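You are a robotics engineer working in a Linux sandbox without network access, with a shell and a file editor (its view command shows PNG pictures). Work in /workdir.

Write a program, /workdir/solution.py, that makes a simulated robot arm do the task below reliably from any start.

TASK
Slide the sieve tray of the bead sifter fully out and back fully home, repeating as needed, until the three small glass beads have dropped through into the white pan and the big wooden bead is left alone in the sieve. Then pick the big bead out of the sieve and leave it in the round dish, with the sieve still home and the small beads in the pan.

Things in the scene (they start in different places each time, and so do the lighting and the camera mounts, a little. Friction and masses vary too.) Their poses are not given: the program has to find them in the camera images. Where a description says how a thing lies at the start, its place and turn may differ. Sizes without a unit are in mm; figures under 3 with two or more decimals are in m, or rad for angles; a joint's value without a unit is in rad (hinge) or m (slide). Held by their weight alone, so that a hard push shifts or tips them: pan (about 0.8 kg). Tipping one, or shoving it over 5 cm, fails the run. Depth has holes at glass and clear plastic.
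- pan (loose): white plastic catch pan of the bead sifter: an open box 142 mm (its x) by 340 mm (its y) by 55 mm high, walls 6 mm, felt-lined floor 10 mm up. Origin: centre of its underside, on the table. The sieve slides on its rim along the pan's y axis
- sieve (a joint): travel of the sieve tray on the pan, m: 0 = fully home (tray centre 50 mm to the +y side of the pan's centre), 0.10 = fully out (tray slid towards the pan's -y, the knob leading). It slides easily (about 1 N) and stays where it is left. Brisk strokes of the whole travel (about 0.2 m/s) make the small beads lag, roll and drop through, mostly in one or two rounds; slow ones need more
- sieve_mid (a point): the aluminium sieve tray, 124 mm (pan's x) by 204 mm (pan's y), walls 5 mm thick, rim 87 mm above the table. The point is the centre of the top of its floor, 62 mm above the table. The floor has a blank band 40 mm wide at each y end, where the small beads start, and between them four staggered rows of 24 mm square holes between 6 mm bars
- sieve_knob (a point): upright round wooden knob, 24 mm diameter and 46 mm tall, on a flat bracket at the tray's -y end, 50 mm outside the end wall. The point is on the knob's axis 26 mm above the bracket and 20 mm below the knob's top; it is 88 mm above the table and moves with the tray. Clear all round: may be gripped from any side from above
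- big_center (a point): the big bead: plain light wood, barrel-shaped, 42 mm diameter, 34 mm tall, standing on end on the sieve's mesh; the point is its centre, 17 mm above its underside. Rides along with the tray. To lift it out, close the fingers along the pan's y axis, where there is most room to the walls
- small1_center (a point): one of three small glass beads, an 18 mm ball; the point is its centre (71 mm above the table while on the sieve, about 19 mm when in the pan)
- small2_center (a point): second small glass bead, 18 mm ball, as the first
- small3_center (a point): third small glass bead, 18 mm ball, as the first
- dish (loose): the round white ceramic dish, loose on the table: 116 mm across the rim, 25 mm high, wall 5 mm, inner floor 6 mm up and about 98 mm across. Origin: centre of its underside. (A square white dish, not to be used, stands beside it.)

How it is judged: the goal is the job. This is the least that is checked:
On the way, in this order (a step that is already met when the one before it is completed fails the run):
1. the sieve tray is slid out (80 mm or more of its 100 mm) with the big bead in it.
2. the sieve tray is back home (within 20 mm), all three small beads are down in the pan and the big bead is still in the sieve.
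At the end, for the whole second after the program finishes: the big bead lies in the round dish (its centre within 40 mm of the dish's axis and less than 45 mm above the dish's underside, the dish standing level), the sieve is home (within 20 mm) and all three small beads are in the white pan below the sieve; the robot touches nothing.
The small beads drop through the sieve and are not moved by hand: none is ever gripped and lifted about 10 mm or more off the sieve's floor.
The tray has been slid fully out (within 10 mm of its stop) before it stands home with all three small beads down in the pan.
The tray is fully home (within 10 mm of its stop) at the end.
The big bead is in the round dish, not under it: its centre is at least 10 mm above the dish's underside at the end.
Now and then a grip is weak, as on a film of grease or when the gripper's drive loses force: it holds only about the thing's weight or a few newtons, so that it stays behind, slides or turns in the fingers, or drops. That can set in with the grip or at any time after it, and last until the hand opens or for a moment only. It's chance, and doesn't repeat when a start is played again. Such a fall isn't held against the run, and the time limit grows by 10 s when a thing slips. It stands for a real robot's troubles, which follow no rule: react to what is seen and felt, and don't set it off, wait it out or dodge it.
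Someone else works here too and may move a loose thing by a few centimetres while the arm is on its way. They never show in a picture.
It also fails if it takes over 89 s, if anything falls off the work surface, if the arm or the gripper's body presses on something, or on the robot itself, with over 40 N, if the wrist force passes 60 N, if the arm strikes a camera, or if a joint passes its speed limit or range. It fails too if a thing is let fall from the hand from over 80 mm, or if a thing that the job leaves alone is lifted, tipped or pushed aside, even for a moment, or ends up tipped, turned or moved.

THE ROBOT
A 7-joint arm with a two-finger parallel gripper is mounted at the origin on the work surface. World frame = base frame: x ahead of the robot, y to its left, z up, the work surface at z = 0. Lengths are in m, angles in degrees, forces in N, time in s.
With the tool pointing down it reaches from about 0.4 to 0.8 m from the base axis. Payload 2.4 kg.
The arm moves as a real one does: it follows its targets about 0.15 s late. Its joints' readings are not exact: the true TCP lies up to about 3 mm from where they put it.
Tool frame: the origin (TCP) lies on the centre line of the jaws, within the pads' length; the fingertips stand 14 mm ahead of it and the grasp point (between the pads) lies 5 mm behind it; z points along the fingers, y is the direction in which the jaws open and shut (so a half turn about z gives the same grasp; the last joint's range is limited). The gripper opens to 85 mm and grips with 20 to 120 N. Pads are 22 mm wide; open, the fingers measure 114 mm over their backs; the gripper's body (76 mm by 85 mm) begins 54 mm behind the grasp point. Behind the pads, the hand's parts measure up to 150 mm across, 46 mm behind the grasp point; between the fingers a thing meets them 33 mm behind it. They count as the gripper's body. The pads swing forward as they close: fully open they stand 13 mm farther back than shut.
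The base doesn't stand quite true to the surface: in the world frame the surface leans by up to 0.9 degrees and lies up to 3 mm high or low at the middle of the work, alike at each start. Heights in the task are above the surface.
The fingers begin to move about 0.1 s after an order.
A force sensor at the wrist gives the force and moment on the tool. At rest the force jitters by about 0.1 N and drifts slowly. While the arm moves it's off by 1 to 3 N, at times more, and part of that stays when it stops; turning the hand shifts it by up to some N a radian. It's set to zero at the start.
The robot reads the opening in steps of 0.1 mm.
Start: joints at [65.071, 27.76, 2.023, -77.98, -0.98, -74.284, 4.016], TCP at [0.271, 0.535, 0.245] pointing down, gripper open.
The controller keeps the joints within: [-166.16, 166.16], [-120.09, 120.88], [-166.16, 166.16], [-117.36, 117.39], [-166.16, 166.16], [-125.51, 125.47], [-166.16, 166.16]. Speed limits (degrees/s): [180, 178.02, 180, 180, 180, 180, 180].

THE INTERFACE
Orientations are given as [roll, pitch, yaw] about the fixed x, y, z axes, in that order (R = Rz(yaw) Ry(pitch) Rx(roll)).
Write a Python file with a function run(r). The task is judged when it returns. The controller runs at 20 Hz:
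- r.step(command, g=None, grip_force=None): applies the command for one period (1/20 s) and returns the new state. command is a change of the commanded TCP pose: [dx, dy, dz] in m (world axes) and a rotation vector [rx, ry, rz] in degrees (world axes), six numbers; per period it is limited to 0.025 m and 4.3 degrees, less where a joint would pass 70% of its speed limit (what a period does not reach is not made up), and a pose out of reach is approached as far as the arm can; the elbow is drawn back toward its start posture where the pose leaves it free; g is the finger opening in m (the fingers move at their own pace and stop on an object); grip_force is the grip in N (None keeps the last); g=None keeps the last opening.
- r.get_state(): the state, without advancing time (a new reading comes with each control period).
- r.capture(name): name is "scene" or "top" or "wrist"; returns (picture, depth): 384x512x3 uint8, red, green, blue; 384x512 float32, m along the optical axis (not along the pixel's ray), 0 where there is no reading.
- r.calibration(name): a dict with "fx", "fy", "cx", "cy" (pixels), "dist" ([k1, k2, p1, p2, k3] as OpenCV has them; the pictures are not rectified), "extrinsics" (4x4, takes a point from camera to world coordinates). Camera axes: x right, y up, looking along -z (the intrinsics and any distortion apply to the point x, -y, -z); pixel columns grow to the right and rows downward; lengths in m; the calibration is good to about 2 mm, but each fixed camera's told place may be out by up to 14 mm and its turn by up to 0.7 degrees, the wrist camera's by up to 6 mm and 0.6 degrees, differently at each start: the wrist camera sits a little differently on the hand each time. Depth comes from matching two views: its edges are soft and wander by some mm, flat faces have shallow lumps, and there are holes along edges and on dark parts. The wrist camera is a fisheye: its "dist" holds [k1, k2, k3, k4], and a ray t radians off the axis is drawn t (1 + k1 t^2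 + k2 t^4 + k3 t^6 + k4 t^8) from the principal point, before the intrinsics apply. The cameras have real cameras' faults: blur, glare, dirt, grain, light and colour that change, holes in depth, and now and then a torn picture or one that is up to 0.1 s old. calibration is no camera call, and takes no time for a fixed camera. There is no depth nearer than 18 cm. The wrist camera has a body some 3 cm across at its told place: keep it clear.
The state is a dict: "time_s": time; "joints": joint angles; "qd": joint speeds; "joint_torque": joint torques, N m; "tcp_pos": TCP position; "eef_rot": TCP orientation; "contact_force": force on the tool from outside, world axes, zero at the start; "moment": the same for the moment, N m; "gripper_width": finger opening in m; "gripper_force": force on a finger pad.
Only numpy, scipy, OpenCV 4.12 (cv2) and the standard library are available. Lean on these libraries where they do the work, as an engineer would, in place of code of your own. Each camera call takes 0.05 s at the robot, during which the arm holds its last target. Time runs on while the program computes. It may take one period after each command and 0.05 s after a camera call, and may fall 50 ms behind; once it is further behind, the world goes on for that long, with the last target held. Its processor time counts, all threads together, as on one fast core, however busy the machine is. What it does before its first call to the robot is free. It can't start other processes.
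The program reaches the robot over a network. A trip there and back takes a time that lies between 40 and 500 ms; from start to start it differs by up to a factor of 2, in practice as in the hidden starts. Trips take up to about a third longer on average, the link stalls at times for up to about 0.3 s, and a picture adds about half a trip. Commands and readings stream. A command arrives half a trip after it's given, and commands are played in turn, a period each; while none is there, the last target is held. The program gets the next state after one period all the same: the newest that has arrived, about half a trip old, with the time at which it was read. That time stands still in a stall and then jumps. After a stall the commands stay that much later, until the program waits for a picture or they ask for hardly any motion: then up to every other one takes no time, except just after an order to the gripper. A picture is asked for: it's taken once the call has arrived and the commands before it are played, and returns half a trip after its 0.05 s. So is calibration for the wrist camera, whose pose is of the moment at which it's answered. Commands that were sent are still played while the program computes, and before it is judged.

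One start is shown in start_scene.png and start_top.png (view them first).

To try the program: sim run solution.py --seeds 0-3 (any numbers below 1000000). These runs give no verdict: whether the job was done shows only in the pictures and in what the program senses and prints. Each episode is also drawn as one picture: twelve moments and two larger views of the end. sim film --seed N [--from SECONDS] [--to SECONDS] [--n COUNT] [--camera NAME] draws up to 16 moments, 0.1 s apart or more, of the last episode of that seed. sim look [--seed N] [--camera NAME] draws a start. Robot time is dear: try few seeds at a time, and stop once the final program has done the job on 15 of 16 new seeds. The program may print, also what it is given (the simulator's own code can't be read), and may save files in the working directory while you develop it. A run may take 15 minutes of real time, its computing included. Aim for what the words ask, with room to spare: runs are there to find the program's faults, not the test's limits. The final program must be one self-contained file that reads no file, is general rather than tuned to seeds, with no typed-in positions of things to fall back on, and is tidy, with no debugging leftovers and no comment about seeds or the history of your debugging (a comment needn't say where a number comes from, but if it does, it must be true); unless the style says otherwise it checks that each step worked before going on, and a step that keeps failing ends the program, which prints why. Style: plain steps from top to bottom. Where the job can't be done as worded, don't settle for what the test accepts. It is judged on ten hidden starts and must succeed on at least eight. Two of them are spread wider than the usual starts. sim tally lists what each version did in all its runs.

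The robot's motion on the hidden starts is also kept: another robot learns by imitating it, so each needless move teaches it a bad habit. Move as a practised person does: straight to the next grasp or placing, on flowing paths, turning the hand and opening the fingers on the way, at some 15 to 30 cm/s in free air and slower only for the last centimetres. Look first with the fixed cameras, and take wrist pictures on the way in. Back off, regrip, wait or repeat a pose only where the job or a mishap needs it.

View /workdir/start_scene.png

View /workdir/start_top.png

```bash
cd /workdir; ls -la; sim --help; sim run --help; sim look --help; sim film --help; nproc; python3 -V
```

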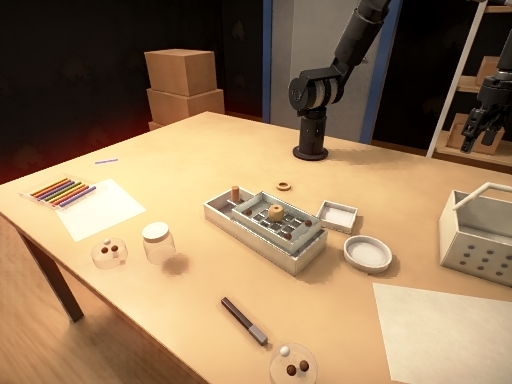

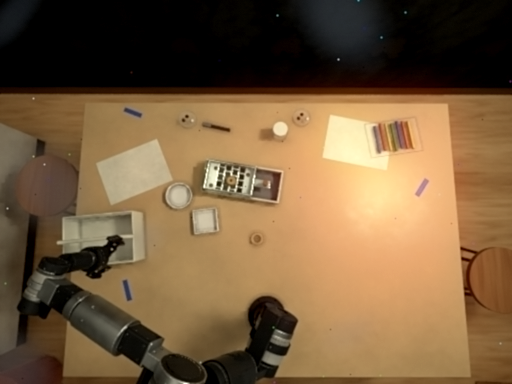

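```text
total 408
drwxr-xr-x  3 agent agent   4096 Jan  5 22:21 .
drwxr-xr-x 23 root  root    4096 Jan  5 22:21 ..
drwxr-xr-x  2 agent agent   4096 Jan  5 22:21 pics
-rw-r--r--  1 agent agent 210228 Jan  1  1970 start_scene.png
-rw-r--r--  1 agent agent 190334 Jan  1  1970 start_top.png
usage: sim [-h] {run,look,film,tally} ...

positional arguments:
  {run,look,film,tally}

options:
  -h, --help            show this help message and exit
usage: sim run [-h] [--seeds SEEDS] [--film] program

positional arguments:
  program

options:
  -h, --help     show this help message and exit
  --seeds SEEDS
  --film
usage: sim look [-h] [--seed SEED] [--camera CAMERA]

options:
  -h, --help       show this help message and exit
  --seed SEED
  --camera CAMERA
usage: sim film [-h] [--seed SEED] [--from START] [--to STOP] [--n N]
                [--camera CAMERA]

options:
  -h, --help       show this help message and exit
  --seed SEED
  --from START
  --to STOP
  --n N
  --camera CAMERA
4
Python 3.13.15
```

```bash
cd /workdir; mkdir -p data; cat > grab.py <<'E'
import numpy as np, pickle, time, os
def run(r):
    d={}
    print(r.get_state())
    for n in ("top","scene","wrist"):
        d[n]=r.capture(n); d[n+"_cal"]=r.calibration(n)
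        print(n, r.get_state()["time_s"], d[n+"_cal"])
    d["top2"]=r.capture("top"); d["scene2"]=r.capture("scene")
    d["state"]=r.get_state()
    f="data/g_%d.pkl"%int(time.time()*1000); print(f)
    pickle.dump(d,open(f,"wb"))
E
time sim run grab.py --seeds 0-1; ls data pics
```

```text
seed 0: ran (5.17 s)
  peaks (forces smoothed over 0.04 s; joint_speed as a share of its limit): {'wrist_N': 0.02, 'joint_speed': 0.0}
  printed:
    {'time_s': 0.0, 'joints': array([ 65.07116752,  27.81792281,   2.02667668, -77.98259064,
            -0.97460509, -74.28458177,   4.01662752]), 'qd': array([-0.1598439 , -0.0738064 , -0.13323223, -0.00538717,  0.08462974,
            0.2394625 ,  0.02705232]), 'joint_torque': array([-1.54044615e-01, -3.48515452e+01, -1.53188715e+00,  1.66752678e+01,
           -6.24412508e-01,  2.05676518e-02,  3.46374111e-02]), 'tcp_pos': array([0.27098542, 0.53524148, 0.24462487]), 'eef_rot': array([-1.79996981e+02,  6.84698151e-02,  6.31472055e+01]), 'contact_force': array([0., 0., 0.]), 'moment': array([-0.0042465 , -0.00274679, -0.00638741]), 'gripper_force': 0.0, 'gripper_width': 0.085396}
    top 0.5 {'fx': 279.75466666666665, 'fy': 279.584, 'cx': 256.57733333333334, 'cy': 195.42533333333333, 'dist': array([0., 0., 0., 0., 0.]), 'extrinsics': array([[-0.013001  ,  0.99354446, -0.11269593,  0.38064898],
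           [-0.99989032, -0.01211819,  0.00851508,  0.04417907],
           [ 0.00709444,  0.11279427,  0.99359304,  1.2150228 ],
           [ 0.        ,  0.        ,  0.        ,  1.        ]])}
    scene 1.1583 {'fx': 278.93333333333334, 'fy': 278.93333333333334, 'cx': 255.76666666666668, 'cy': 191.76666666666668, 'dist': array([0., 0., 0., 0., 0.]), 'extrinsics': array([[-0.55788054, -0.44827077,  0.698443  ,  1.08530957],
           [ 0.82983115, -0.3137008 ,  0.46148898,  0.44267239],
           [ 0.01223011,  0.83704547,  0.54699662,  0.54218043],
           [ 0.        ,  0.        ,  0.        ,  1.        ]])}
    wrist 2.3167 {'fx': 122.0, 'fy': 121.75999999999999, 'cx': 256.3, 'cy': 189.62, 'dist': array([ 0.1013, -0.0175,  0.    ,  0.    ]), 'extrinsics': array([[ 8.92004929e-01,  4.29423678e-01,  1.41147126e-01,
             2.96877682e-01],
           [-4.52025035e-01,  8.47925271e-01,  2.76940611e-01,
             6.11591163e-01],
           [-7.57359963e-04, -3.10834425e-01,  9.50463775e-01,
             3.73678659e-01],
           [ 0.00000000e+00,  0.00000000e+00,  0.00000000e+00,
             1.00000000e+00]])}
    data/g_1799187789784.pkl
seed 1: ran (3.98 s)
  peaks (forces smoothed over 0.04 s; joint_speed as a share of its limit): {'wrist_N': 0.02, 'joint_speed': 0.0}
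  printed:
    {'time_s': 0.0, 'joints': array([ 65.07129394,  27.81803867,   2.02650039, -77.98271648,
            -0.97456938, -74.2842474 ,   4.01637765]), 'qd': array([-0.13623886, -0.01385804,  0.1747414 ,  0.13425911,  0.10489247,
            0.1169339 ,  0.0732989 ]), 'joint_torque': array([-1.48997564e-01, -3.48139903e+01, -1.51383317e+00,  1.67199726e+01,
           -5.90959122e-01,  3.49913460e-02,  3.40494031e-02]), 'tcp_pos': array([0.27098576, 0.53524196, 0.24462291]), 'eef_rot': array([-1.79997018e+02,  6.83771980e-02,  6.31474181e+01]), 'contact_force': array([0., 0., 0.]), 'moment': array([ 0.00630316, -0.01442133,  0.0042667 ]), 'gripper_force': 0.0, 'gripper_width': 0.085396}
    top 0.3333 {'fx': 279.75466666666665, 'fy': 279.584, 'cx': 256.57733333333334, 'cy': 195.42533333333333, 'dist': array([0., 0., 0., 0., 0.]), 'extrinsics': array([[-1.97871119e-02,  9.92260587e-01, -1.22586289e-01,
             3.53319989e-01],
           [-9.99800376e-01, -1.99775699e-02, -3.24615388e-04,
             5.78557324e-02],
           [-2.77107922e-03,  1.22555395e-01,  9.92457806e-01,
             1.22978460e+00],
           [ 0.00000000e+00,  0.00000000e+00,  0.00000000e+00,
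             1.00000000e+00]])}
    scene 0.8083 {'fx': 278.93333333333334, 'fy': 278.93333333333334, 'cx': 255.76666666666668, 'cy': 191.76666666666668, 'dist': array([0., 0., 0., 0., 0.]), 'extrinsics': array([[-0.5287479 , -0.44717227,  0.72143095,  1.09134153],
           [ 0.8487477 , -0.28584656,  0.44488099,  0.42333245],
           [ 0.00728012,  0.84754275,  0.5306772 ,  0.49622428],
           [ 0.        ,  0.        ,  0.        ,  1.        ]])}
    wrist 1.5833 {'fx': 122.0, 'fy': 121.75999999999999, 'cx': 256.3, 'cy': 189.62, 'dist': array([ 0.1013, -0.0175,  0.    ,  0.    ]), 'extrinsics': array([[ 8.92005217e-01,  4.29423143e-01,  1.41146938e-01,
             2.96880328e-01],
           [-4.52024468e-01,  8.47925596e-01,  2.76940541e-01,
             6.11590023e-01],
           [-7.57423609e-04, -3.10834277e-01,  9.50463823e-01,
             3.73685005e-01],
           [ 0.00000000e+00,  0.00000000e+00,  0.00000000e+00,
             1.00000000e+00]])}
    data/g_1799187788818.pkl
2 run
data:
g_1799187788818.pkl
g_1799187789784.pkl

pics:

real	0m5.548s
user	0m0.027s
sys	0m0.000s
```

```bash
cd /workdir; mv data/g_1799187789784.pkl data/s0.pkl; mv data/g_1799187788818.pkl data/s1.pkl
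cat > grab.py <<'E'
import numpy as np, pickle, time, os
def run(r):
    d={}
    for n in ("top","scene"):
        d[n]=r.capture(n); d[n+"_cal"]=r.calibration(n)
    d["state"]=r.get_state()
    f="data/g_%d.pkl"%int(time.time()*1e6); print(f)
    pickle.dump(d,open(f,"wb"))
E
cat > ren.py <<'E'
import sys,re,os
s=None
for l in sys.stdin:
    m=re.match(r"seed (\d+):",l)
    if m: s=m.group(1)
    m=re.search(r"data/g_\d+\.pkl",l)
    if m: os.rename(m.group(0),"data/%s%s.pkl"%(sys.argv[1],s))
    else: print(l,end="")
E
sim run grab.py --seeds 2-11 | python3 ren.py s | grep ran
cat > v.py <<'E'
import pickle,cv2,numpy as np
T=[];S=[]
for s in range(12):
    d=pickle.load(open(f"data/s{s}.pkl","rb")); T.append(d["top"][0]); S.append(d["scene"][0])
for n,L in(("T",T),("S",S)):
    cv2.imwrite(f"pics/{n}.png",np.vstack([np.hstack(L[i:i+3]) for i in range(0,12,3)])[...,::-1])
E
python3 v.py; python3 -c "import matplotlib"
```

View /workdir/pics/T.png

View /workdir/pics/S.png

```text
seed 2: ran (2.19 s)
seed 3: ran (2.29 s)
seed 4: ran (2.57 s)
seed 5: ran (2.63 s)
seed 6: ran (2.1 s)
seed 7: ran (2.51 s)
seed 8: ran (2.57 s)
seed 9: ran (2.19 s)
seed 10: ran (2.32 s)
seed 11: ran (2.5 s)
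Traceback (most recent call last):
  File "<string>", line 1, in <module>
    import matplotlib
ModuleNotFoundError: No module named 'matplotlib'
```

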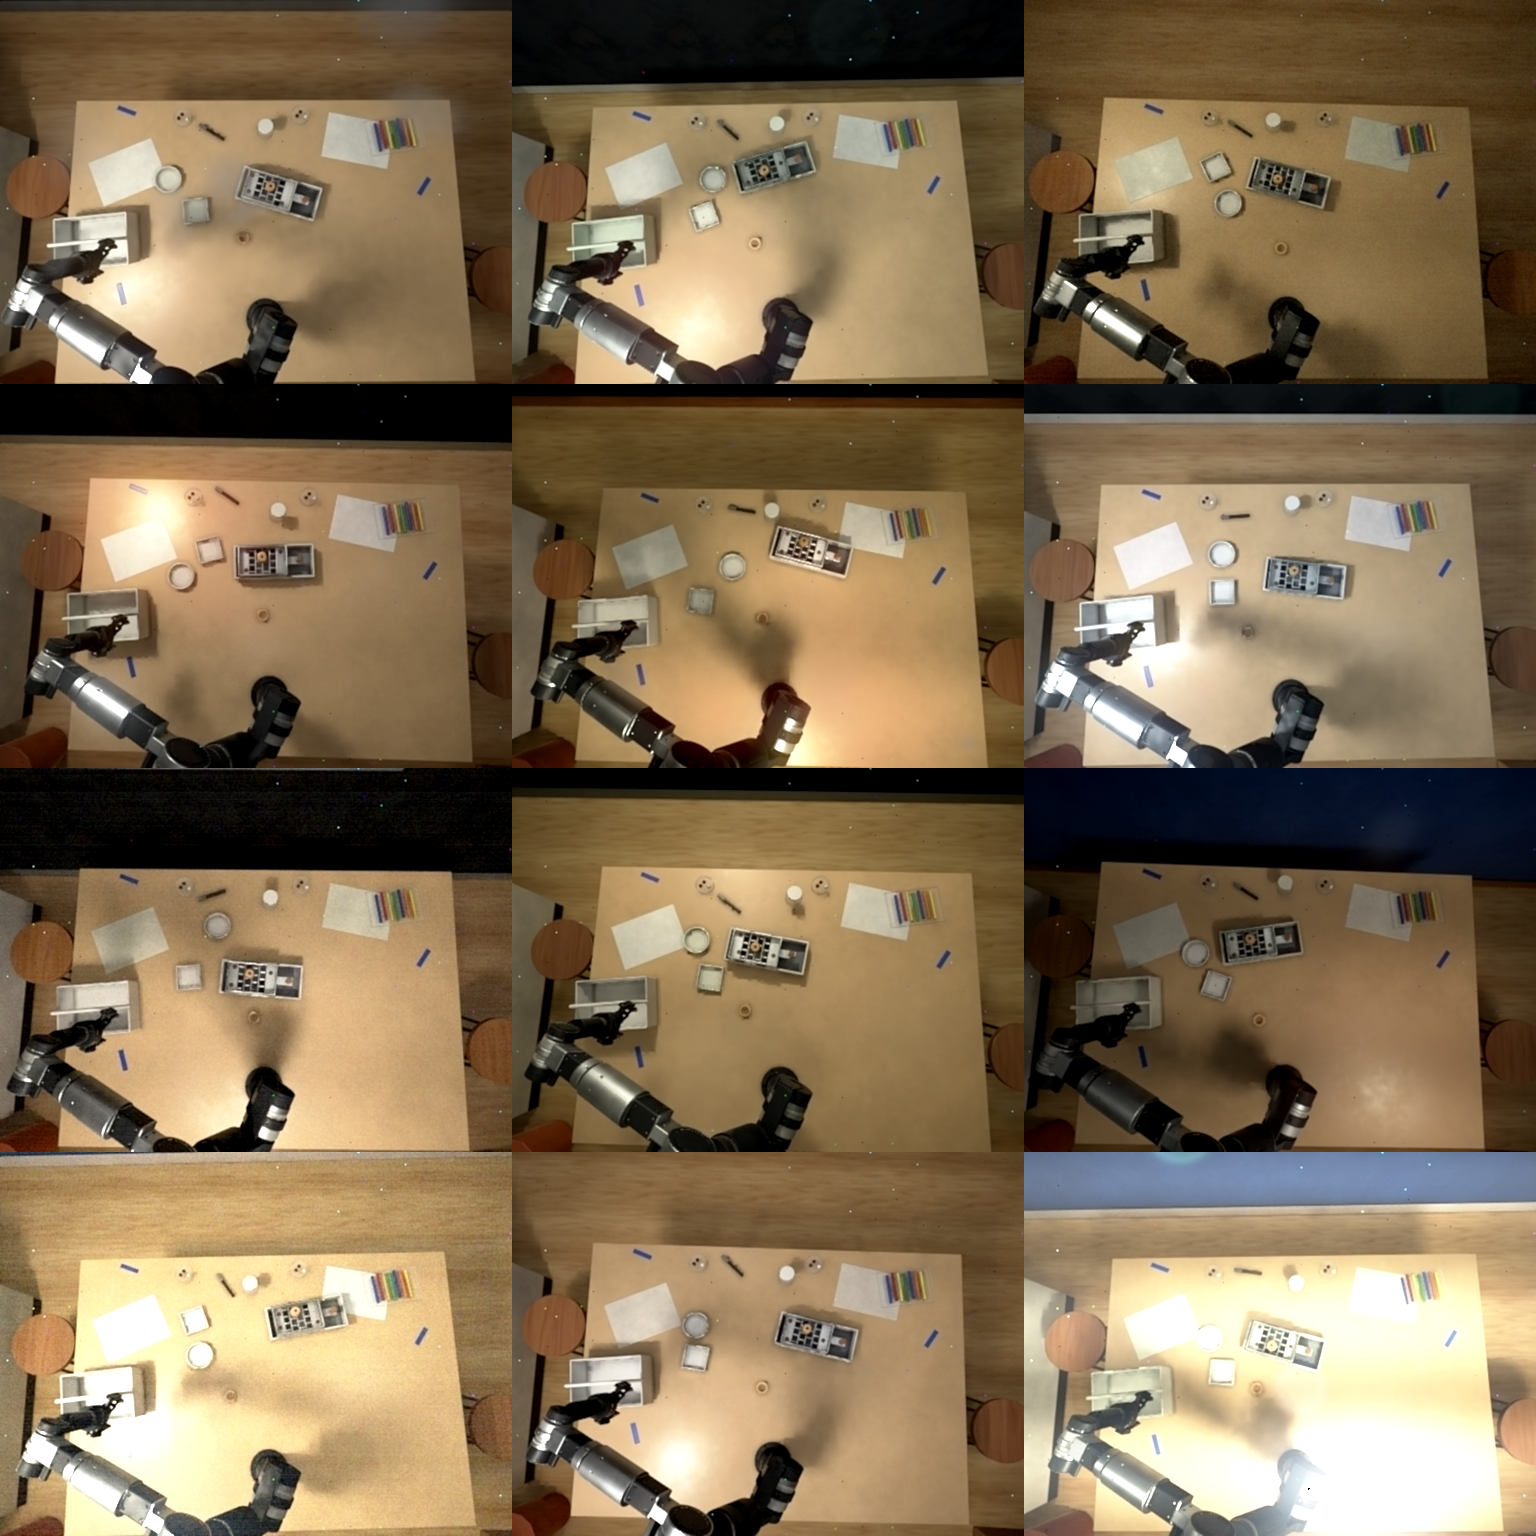

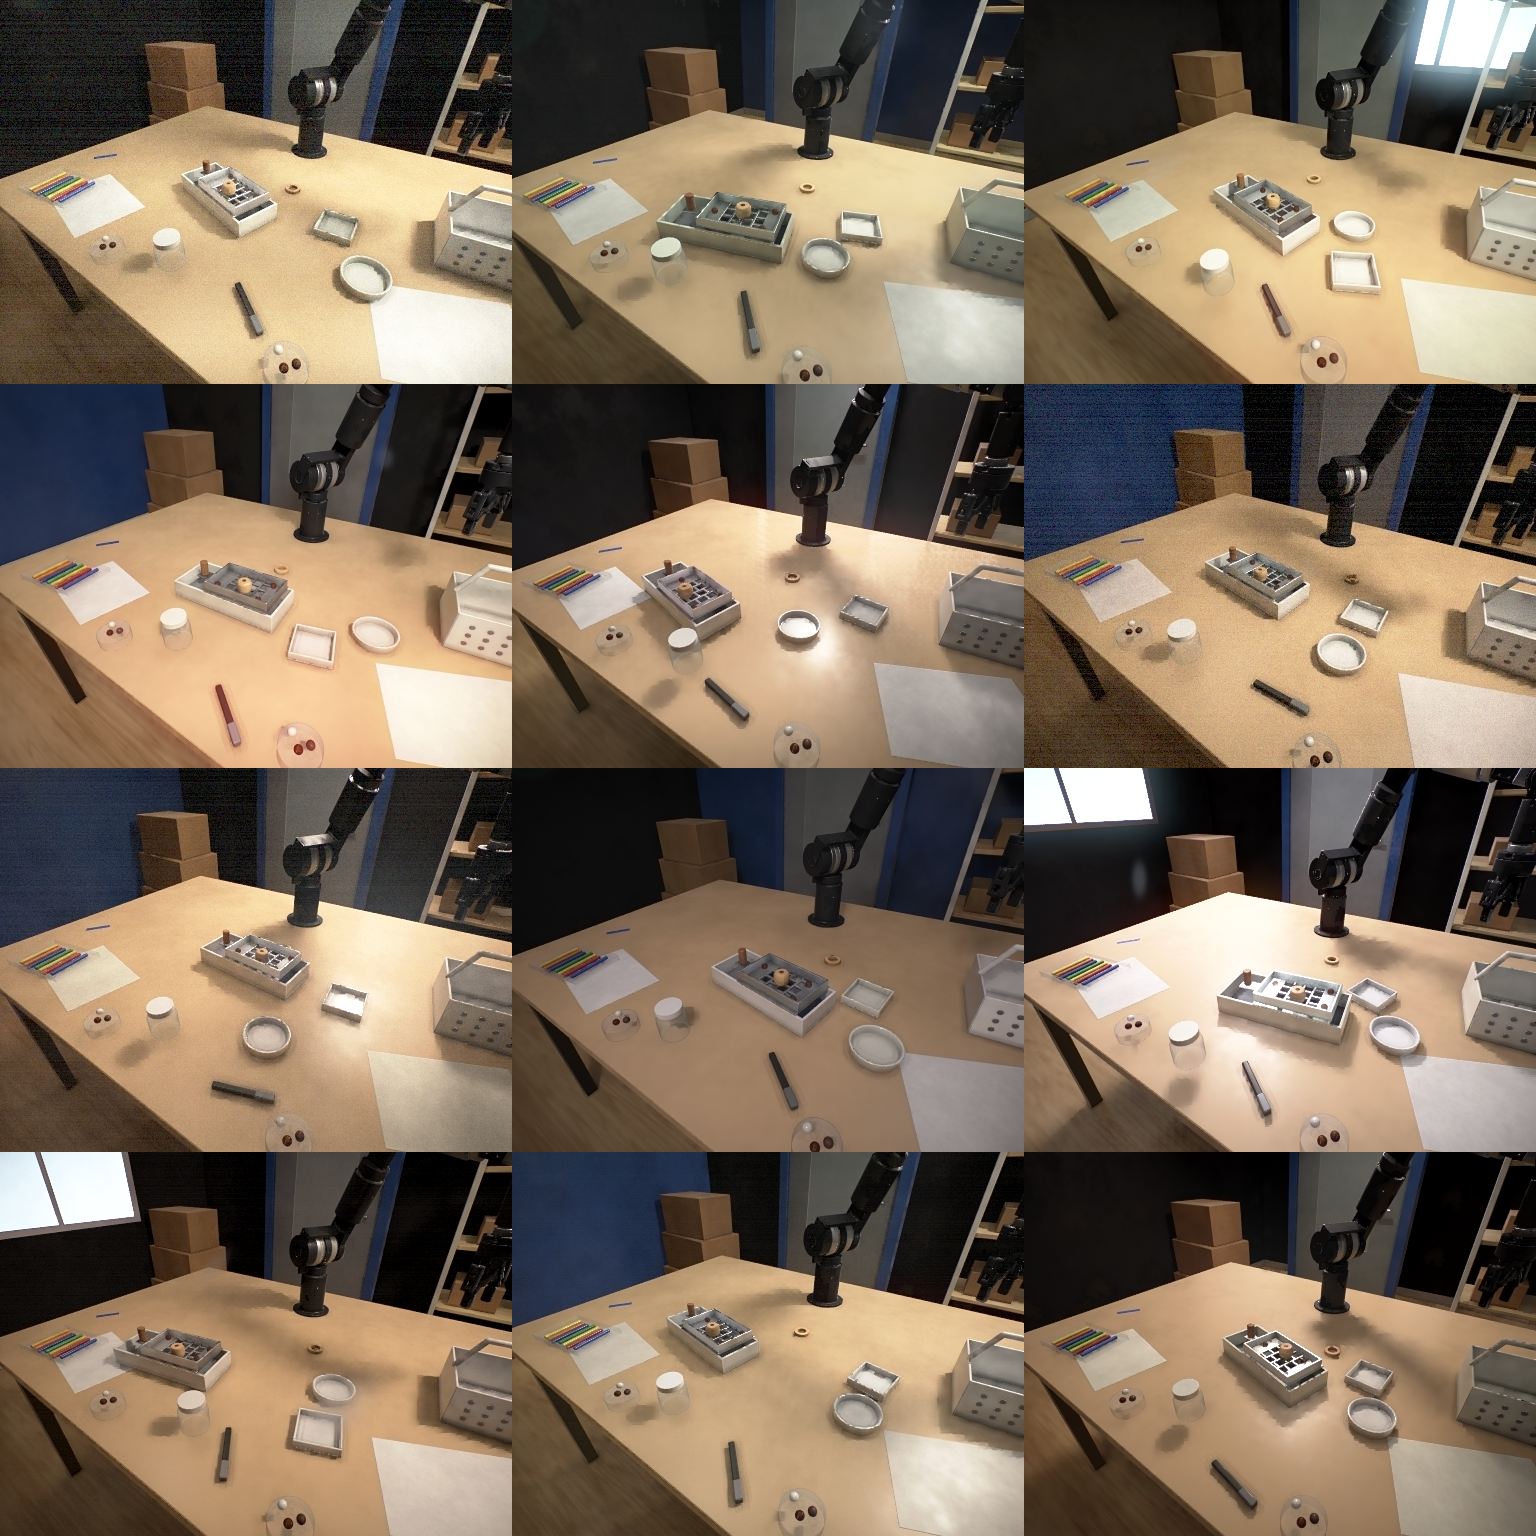

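```bash
cd /workdir; cat > lib.py <<'E'
import pickle,cv2,numpy as np
def rays(cal):
    K=np.array([[cal["fx"],0,cal["cx"]],[0,cal["fy"],cal["cy"]],[0,0,1]])
    u,v=np.meshgrid(np.arange(512.),np.arange(384.))
    x=(u-cal["cx"])/cal["fx"];y=(v-cal["cy"])/cal["fy"]
    if len(cal["dist"])==4:
        k=cal["dist"];t=np.linspace(0,1.9,500);td=t*(1+k[0]*t**2+k[1]*t**4)
        rd=np.hypot(x,y)+1e-9; th=np.interp(rd,td,t); s=np.tan(np.minimum(th,1.5))/rd;x=x*s;y=y*s
    return np.dstack([x,-y,-np.ones_like(x)])
def cloud(dep,cal):
    E=cal["extrinsics"];P=(rays(cal)*dep[...,None])@E[:3,:3].T+E[:3,3];P[dep<=0]=np.nan;return P
def col(h,lo=-.01,hi=.11):
    c=cv2.applyColorMap(np.uint8(np.clip(np.nan_to_num((h-lo)/(hi-lo)),0,1)*255),cv2.COLORMAP_TURBO);c[np.isnan(h)]=0;return c
E
cat > v.py <<'E'
from lib import *
R=[]
for s in (0,4,9,11):
    d=pickle.load(open(f"data/s{s}.pkl","rb"));row=[]
    for n,(x0,y0) in(("top",(145,115)),("scene",(130,140))):
        P=cloud(d[n][1],d[n+"_cal"])
        w=(200,130) if n=="top" else (270,175)
        for im in(d[n][0][...,::-1],col(P[...,2])):
            row.append(cv2.resize(im[y0:y0+w[1],x0:x0+w[0]],(500,325),interpolation=cv2.INTER_NEAREST))
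    R.append(np.hstack(row))
cv2.imwrite("pics/h.png",np.vstack(R))
d=pickle.load(open(f"data/s0.pkl","rb"))
cv2.imwrite("pics/w.png",cv2.resize(np.hstack([d["wrist"][0][...,::-1],col(cloud(d["wrist"][1],d["wrist_cal"])[...,2],-.02,.25)]),None,fx=1.8,fy=1.8))
E
python3 v.py
```

View /workdir/pics/h.png

View /workdir/pics/w.png

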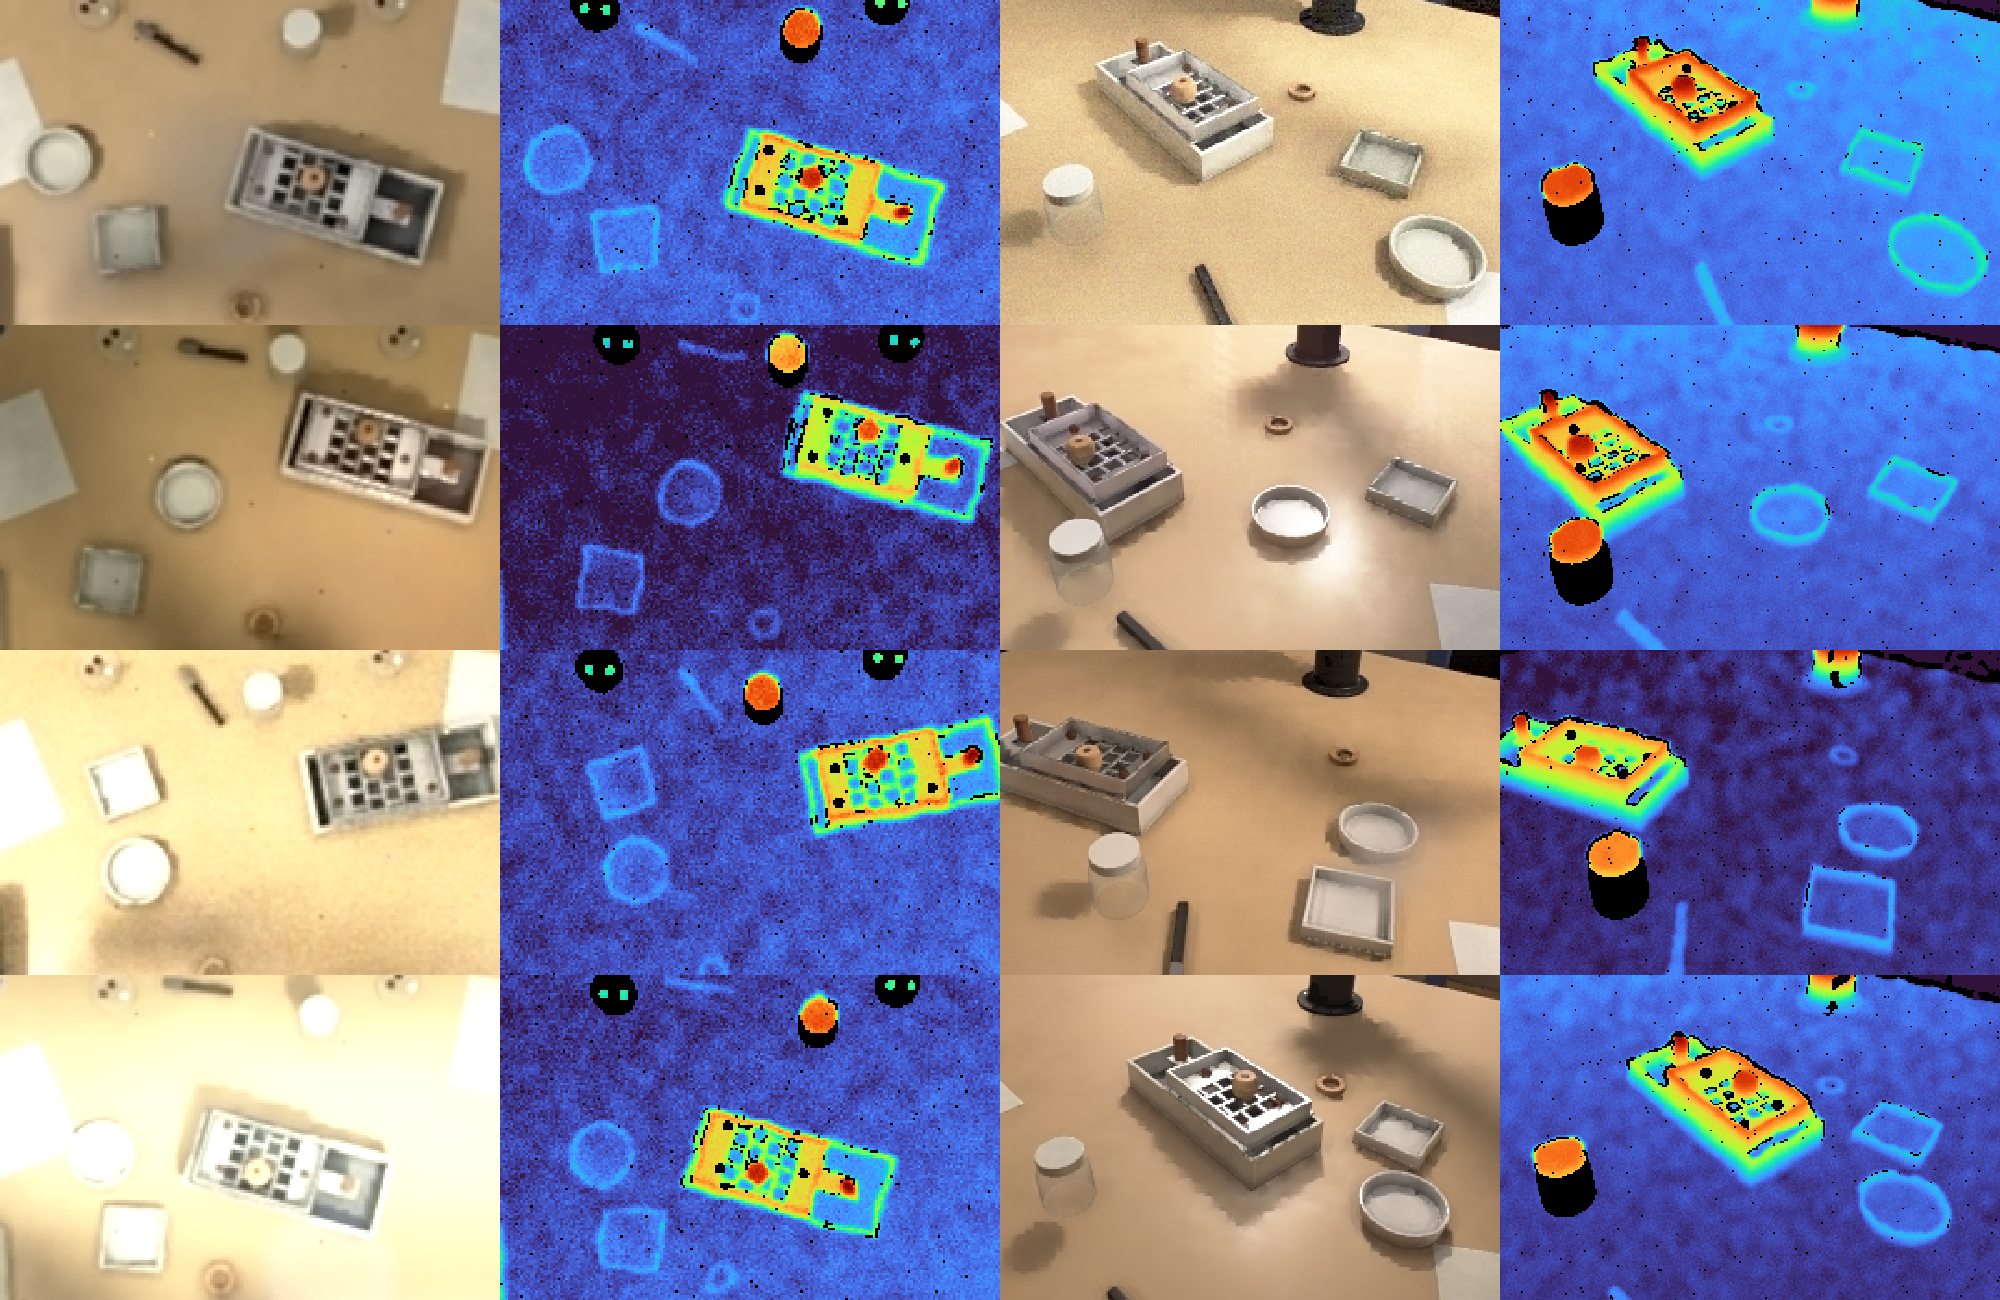

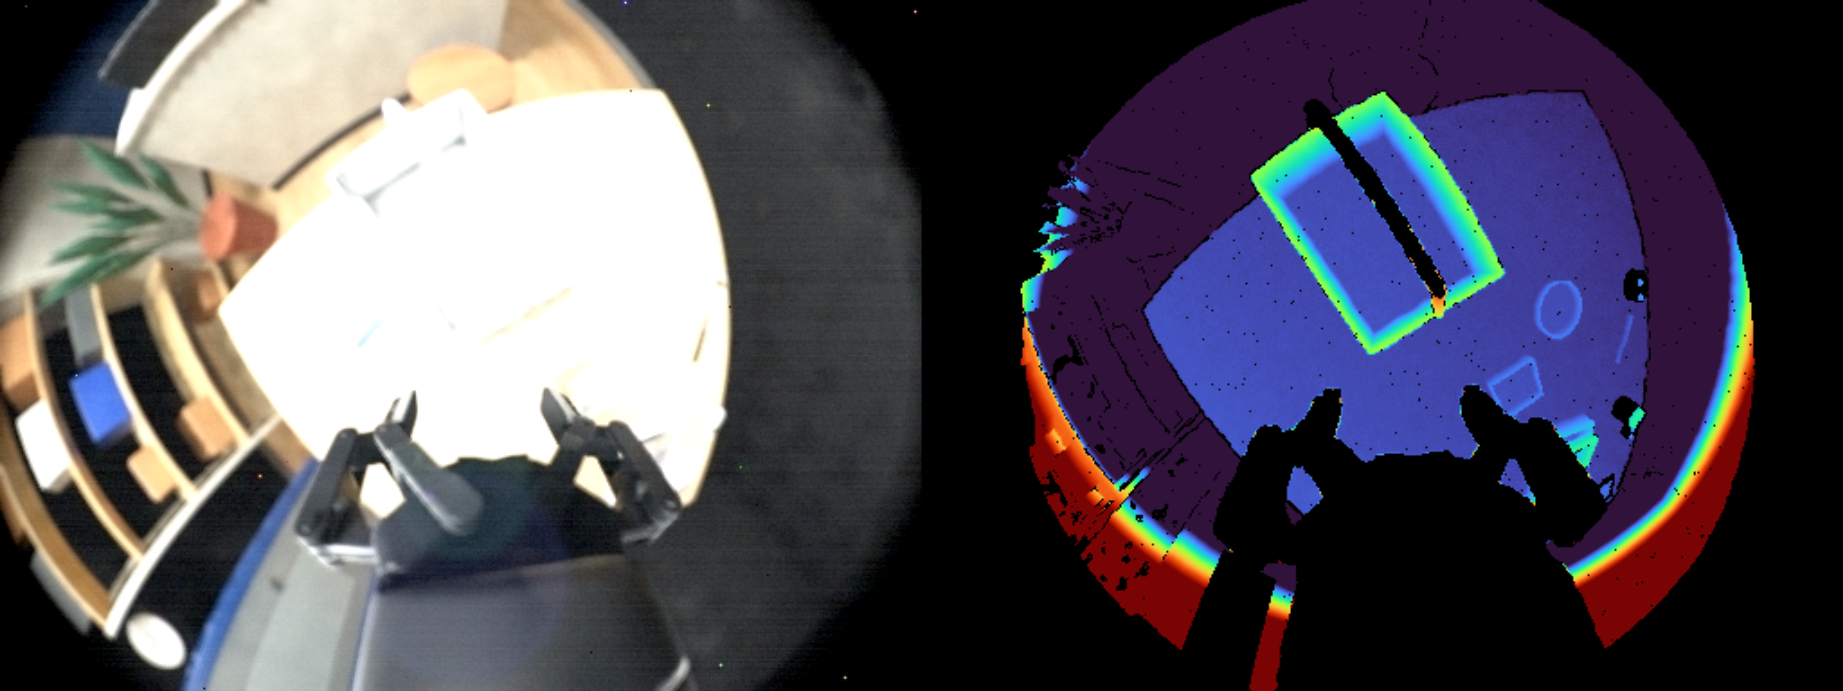

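```bash
cd /workdir; cat > per.py <<'E'
import cv2
import numpy as np
from scipy.optimize import least_squares
from scipy.spatial.transform import Rotation

CELL = 0.005
AREA = np.array([[0.15, -0.60], [0.95, 0.60]])
def pixel_rays(cal):
    u, v = np.meshgrid(np.arange(512.0), np.arange(384.0))
    x, y = (u - cal["cx"]) / cal["fx"], (v - cal["cy"]) / cal["fy"]
    if len(cal["dist"]) == 4:
        k=cal["dist"];t=np.linspace(0,1.9,500);td=t*(1+k[0]*t**2+k[1]*t**4)
        rd=np.hypot(x,y)+1e-9; th=np.interp(rd,td,t); s=np.where(th<1.3,np.tan(th)/rd,np.nan);x=x*s;y=y*s
    return np.dstack([x, -y, -np.ones_like(x)]).astype(np.float32)
def view(depth, rays, E):
    P=(rays*np.where(depth>0,depth,np.nan)[...,None])@E[:3,:3].T.astype(np.float32)+E[:3,3].astype(np.float32)
    p=P[::4,::4].reshape(-1,3)
    p=p[np.all((p[:,:2]>AREA[0])&(p[:,:2]<AREA[1]),1)&(abs(p[:,2])<0.04)].astype(float)
    A=np.c_[p[:,:2],np.ones(len(p))]; pl=np.array([0,0,np.median(p[:,2])])
    for tol in (0.015,0.008,0.005,0.004):
        m=abs(A@pl-p[:,2])<tol; pl=np.linalg.lstsq(A[m],p[m,2],rcond=None)[0]
    P[...,2]-=P[...,0]*pl[0]+P[...,1]*pl[1]+pl[2]
    return P,pl
def hmap(P):
    p=P.reshape(-1,3); p=p[np.all((p[:,:2]>AREA[0])&(p[:,:2]<AREA[1]-1e-4),1)&(p[:,2]>-.02)&(p[:,2]<.25)]
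    H=np.full(np.round((AREA[1]-AREA[0])/CELL).astype(int),-1,np.float32)
    ij=((p[:,:2]-AREA[0])/CELL).astype(int)
    np.maximum.at(H,(ij[:,0],ij[:,1]),p[:,2])
    return np.maximum(np.where(H>-1,H,cv2.dilate(H,np.ones((3,3)))),0)
def to_pan(p,s):
    c,n=np.cos(s[2]),np.sin(s[2]);d=p[...,:2]-s[:2]
    return d[...,0]*c+d[...,1]*n,-d[...,0]*n+d[...,1]*c
def prism(d,z,lo,hi):
    dz=np.maximum(lo-z,z-hi)
    return np.hypot(np.maximum(d,0),np.maximum(dz,0))+np.minimum(np.maximum(d,dz),0)
def parts(x,y,q):
    pan=np.maximum(abs(x)-.071,abs(y)-.170); y=y-.05+q
    tray=np.maximum(abs(x)-.062,abs(y)-.102)
    return [(pan,0,.010),(abs(pan+.003)-.003,0,.055),(tray,.057,.062),(abs(tray+.0025)-.0025,.057,.087),(np.hypot(x,y+.152)-.012,.062,.108)]
def sdf(p,s):
    return np.min([prism(d,p[:,2],lo,hi) for d,lo,hi in parts(*to_pan(p,s),s[3])],0)
def coarse(P):
    H=hmap(P);g=np.arange(-40,41)*CELL;G=np.dstack(np.meshgrid(g,g,indexing="ij"));best=(-1,)
    for yaw in np.radians(np.arange(-180,180,6)):
        T=np.max([(d<CELL/2)*hi for d,lo,hi in parts(*to_pan(G,np.array([0,0,yaw])),0)],0).astype(np.float32)
        _,sc,_,(j,i)=cv2.minMaxLoc(cv2.matchTemplate(cv2.copyMakeBorder(H,20,20,20,20,cv2.BORDER_CONSTANT),cv2.blur(T,(3,3)),cv2.TM_CCOEFF_NORMED))
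        if sc>best[0]: best=(sc,np.r_[AREA[0]+(np.array([i,j])+20.5)*CELL,yaw,0])
    return best
def refine(P,s):
    p=P.reshape(-1,3);p=p[(p[:,2]>.025)&(p[:,2]<.115)]
    for margin,scale in((.03,.006),(.008,.002)):
        x,y=to_pan(p,s);q=p[(abs(x)<.071+margin)&(abs(y)<.17+margin)].astype(float);q=q[::max(1,len(q)//1500)]
        f=least_squares(lambda s:sdf(q,s),s,loss="cauchy",f_scale=scale,x_scale=[1,1,8,1],max_nfev=15,ftol=1e-4);s=f.x
    return s,np.mean(abs(f.fun)<.004),len(q)
def dish(P):
    H=np.minimum(hmap(P),.04);g=np.arange(-15,16)*CELL;R=np.hypot(*np.meshgrid(g,g))
    T=(np.exp(-((R-.055)/.006)**2)*.02+(R<.05)*.005).astype(np.float32)
    M=cv2.matchTemplate(H,T,cv2.TM_CCOEFF_NORMED);out=[]
    for k in range(2):
        _,sc,_,(j,i)=cv2.minMaxLoc(M);out.append((round(sc,2),AREA[0]+(np.array([i,j])+15.5)*CELL));cv2.circle(M,(j,i),8,0,-1)
    return out
E
cat > t.py <<'E'
from per import *
import pickle,time
np.set_printoptions(precision=4,suppress=True,linewidth=200)
for k in range(12):
    d=pickle.load(open(f"data/s{k}.pkl","rb"))
    for n in("top","scene"):
        t=time.process_time()
        P,pl=view(d[n][1],pixel_rays(d[n+"_cal"]),d[n+"_cal"]["extrinsics"]);sc,s=coarse(P);t1=time.process_time();s2=refine(P,s);t2=time.process_time()
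        print(k,n[:3],pl,round(sc,2),*s2,dish(P),round(t1-t,2),round(t2-t1,2))
d=pickle.load(open(f"data/s0.pkl","rb"));D=d["wrist"][1];R=np.linalg.norm(pixel_rays(d["wrist_cal"]),axis=2)*D
print(np.sort(D[D>0])[[0,10,100,1000]],np.sort(R[R>0])[[0,10,100,1000]])
E
python3 t.py
```

```text
0 top [-0.0077 -0.0036  0.0069] 0.88 [ 0.5232 -0.0572 -0.2982  0.0075] 0.6535982814178303 1862 [(0.75, array([0.5975, 0.4225])), (0.56, array([0.4575, 0.3025]))] 0.07 0.02
0 sce [-0.0128  0.0032  0.0148] 0.82 [ 0.5105 -0.0541 -0.2902  0.0134] 0.7969973890339426 1532 [(0.82, array([0.5725, 0.4125])), (0.56, array([0.4325, 0.2925]))] 0.07 0.01
1 top [-0.0074  0.005  -0.0047] 0.8 [0.6252 0.035  0.2839 0.0034] 0.6452340665538635 1773 [(0.77, array([0.5825, 0.3075])), (0.56, array([0.4175, 0.3425]))] 0.06 0.02
1 sce [-0.002   0.0006 -0.0083] 0.76 [0.6428 0.0174 0.27   0.0041] 0.8241626794258373 1672 [(0.8, array([0.5975, 0.2825])), (0.61, array([0.4325, 0.3225]))] 0.06 0.01
2 top [-0.0004 -0.0025  0.0107] 0.88 [ 0.5736  0.0047 -0.2384  0.0055] 0.6457399103139013 1784 [(0.72, array([0.4875, 0.2675])), (0.62, array([0.6425, 0.3275]))] 0.06 0.02
2 sce [-0.0041  0.0058 -0.0112] 0.81 [ 0.5621  0.0083 -0.2471  0.0063] 0.8245910885504795 1773 [(0.75, array([0.4625, 0.2725])), (0.58, array([0.6225, 0.3325]))] 0.06 0.03
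3 top [-0.0069 -0.0134  0.0044] 0.81 [ 0.5715 -0.0148  0.0497  0.0013] 0.6308915388983533 1761 [(0.79, array([0.5025, 0.3925])), (0.51, array([0.6225, 0.2725]))] 0.06 0.02
3 sce [-0.0022 -0.0097 -0.0045] 0.77 [ 0.5737 -0.005   0.0285  0.0014] 0.8144956918398378 1973 [(0.77, array([0.4975, 0.3975])), (0.56, array([0.6175, 0.2775]))] 0.06 0.02
4 top [-0.0087 -0.005  -0.0021] 0.78 [ 0.6302 -0.1266 -0.2489  0.0056] 0.6447876447876448 1813 [(0.7, array([0.5725, 0.2175])), (0.55, array([0.4175, 0.3525]))] 0.06 0.02
4 sce [-0.0115 -0.0051  0.0116] 0.78 [ 0.6233 -0.1857 -0.2766  0.0251] 0.5233318796336677 2293 [(0.77, array([0.5625, 0.2125])), (0.6, array([0.4075, 0.3475]))] 0.06 0.03
5 top [-0.0059 -0.0049 -0.0018] 0.87 [ 0.5031 -0.0652 -0.1358 -0.0002] 0.6361594609769792 1781 [(0.78, array([0.6175, 0.2975])), (0.5, array([0.4525, 0.2925]))] 0.06 0.01
5 sce [-0.0095 -0.0104  0.01  ] 0.83 [ 0.5147 -0.0694 -0.1445 -0.0009] 0.8445988629185092 1583 [(0.82, array([0.6175, 0.2875])), (0.56, array([0.4525, 0.2825]))] 0.06 0.02
6 top [-0.003  -0.0139  0.0016] 0.86 [ 0.4454  0.0097 -0.0703  0.0078] 0.5984162895927602 1768 [(0.79, array([0.6825, 0.2075])), (0.56, array([0.4525, 0.3275]))] 0.06 0.02
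6 sce [ 0.     -0.0039 -0.0035] 0.78 [ 0.4528  0.0124 -0.0656  0.0094] 0.8077162414436839 1607 [(0.8, array([0.6825, 0.2075])), (0.5, array([0.4525, 0.3275]))] 0.06 0.02
7 top [ 0.0036 -0.0066 -0.0022] 0.88 [ 0.5595  0.0695 -0.1494  0.002 ] 0.645889306824288 1861 [(0.74, array([0.6025, 0.3825])), (0.5, array([0.4375, 0.3125]))] 0.06 0.02
7 sce [-0.0121 -0.002   0.006 ] 0.83 [ 0.552   0.0842 -0.1744  0.0087] 0.8168187744458931 1534 [(0.82, array([0.5975, 0.3875])), (0.49, array([0.4275, 0.3225]))] 0.06 0.01
8 top [-0.0058 -0.0061  0.0069] 0.86 [0.5948 0.1086 0.1714 0.0072] 0.6264212236058473 1847 [(0.73, array([0.5475, 0.3925])), (0.54, array([0.4125, 0.2975]))] 0.06 0.02
8 sce [ 0.0019 -0.0139 -0.0051] 0.8 [0.6023 0.1144 0.1679 0.0046] 0.824799506477483 1621 [(0.74, array([0.5475, 0.3975])), (0.38, array([0.4075, 0.3025]))] 0.06 0.01
9 top [-0.0037 -0.007   0.0032] 0.87 [ 0.6525 -0.1759  0.1687  0.0063] 0.6452991452991453 1872 [(0.78, array([0.5025, 0.2975])), (0.6, array([0.6625, 0.3225]))] 0.06 0.02
9 sce [-0.0009  0.0037 -0.0051] 0.81 [ 0.6338 -0.1685  0.1464  0.0137] 0.8372993912562258 1807 [(0.75, array([0.4725, 0.2925])), (0.59, array([0.6325, 0.3175]))] 0.06 0.02
10 top [-0.0079  0.0035 -0.0004] 0.89 [ 0.5372 -0.1697 -0.2163  0.0057] 0.6391231028667791 1779 [(0.74, array([0.5825, 0.3625])), (0.58, array([0.4375, 0.3575]))] 0.06 0.01
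10 sce [ 0.0007  0.0001 -0.0019] 0.83 [ 0.5397 -0.1592 -0.2133  0.0057] 0.8058287795992713 2745 [(0.81, array([0.5775, 0.3675])), (0.56, array([0.4325, 0.3625]))] 0.06 0.02
11 top [-0.0118 -0.0062  0.0085] 0.89 [ 0.5053  0.0411 -0.275   0.0003] 0.6385404789053591 1754 [(0.77, array([0.5425, 0.3775])), (0.6, array([0.3925, 0.3175]))] 0.06 0.01
11 sce [-0.0099 -0.0082  0.0058] 0.86 [ 0.5183  0.0342 -0.2763  0.0005] 0.806949806949807 1813 [(0.78, array([0.5475, 0.3625])), (0.57, array([0.3975, 0.3025]))] 0.06 0.02
[0.18   0.1801 0.1812 0.1916] [0.1898 0.1953 0.2661 0.3076]
```

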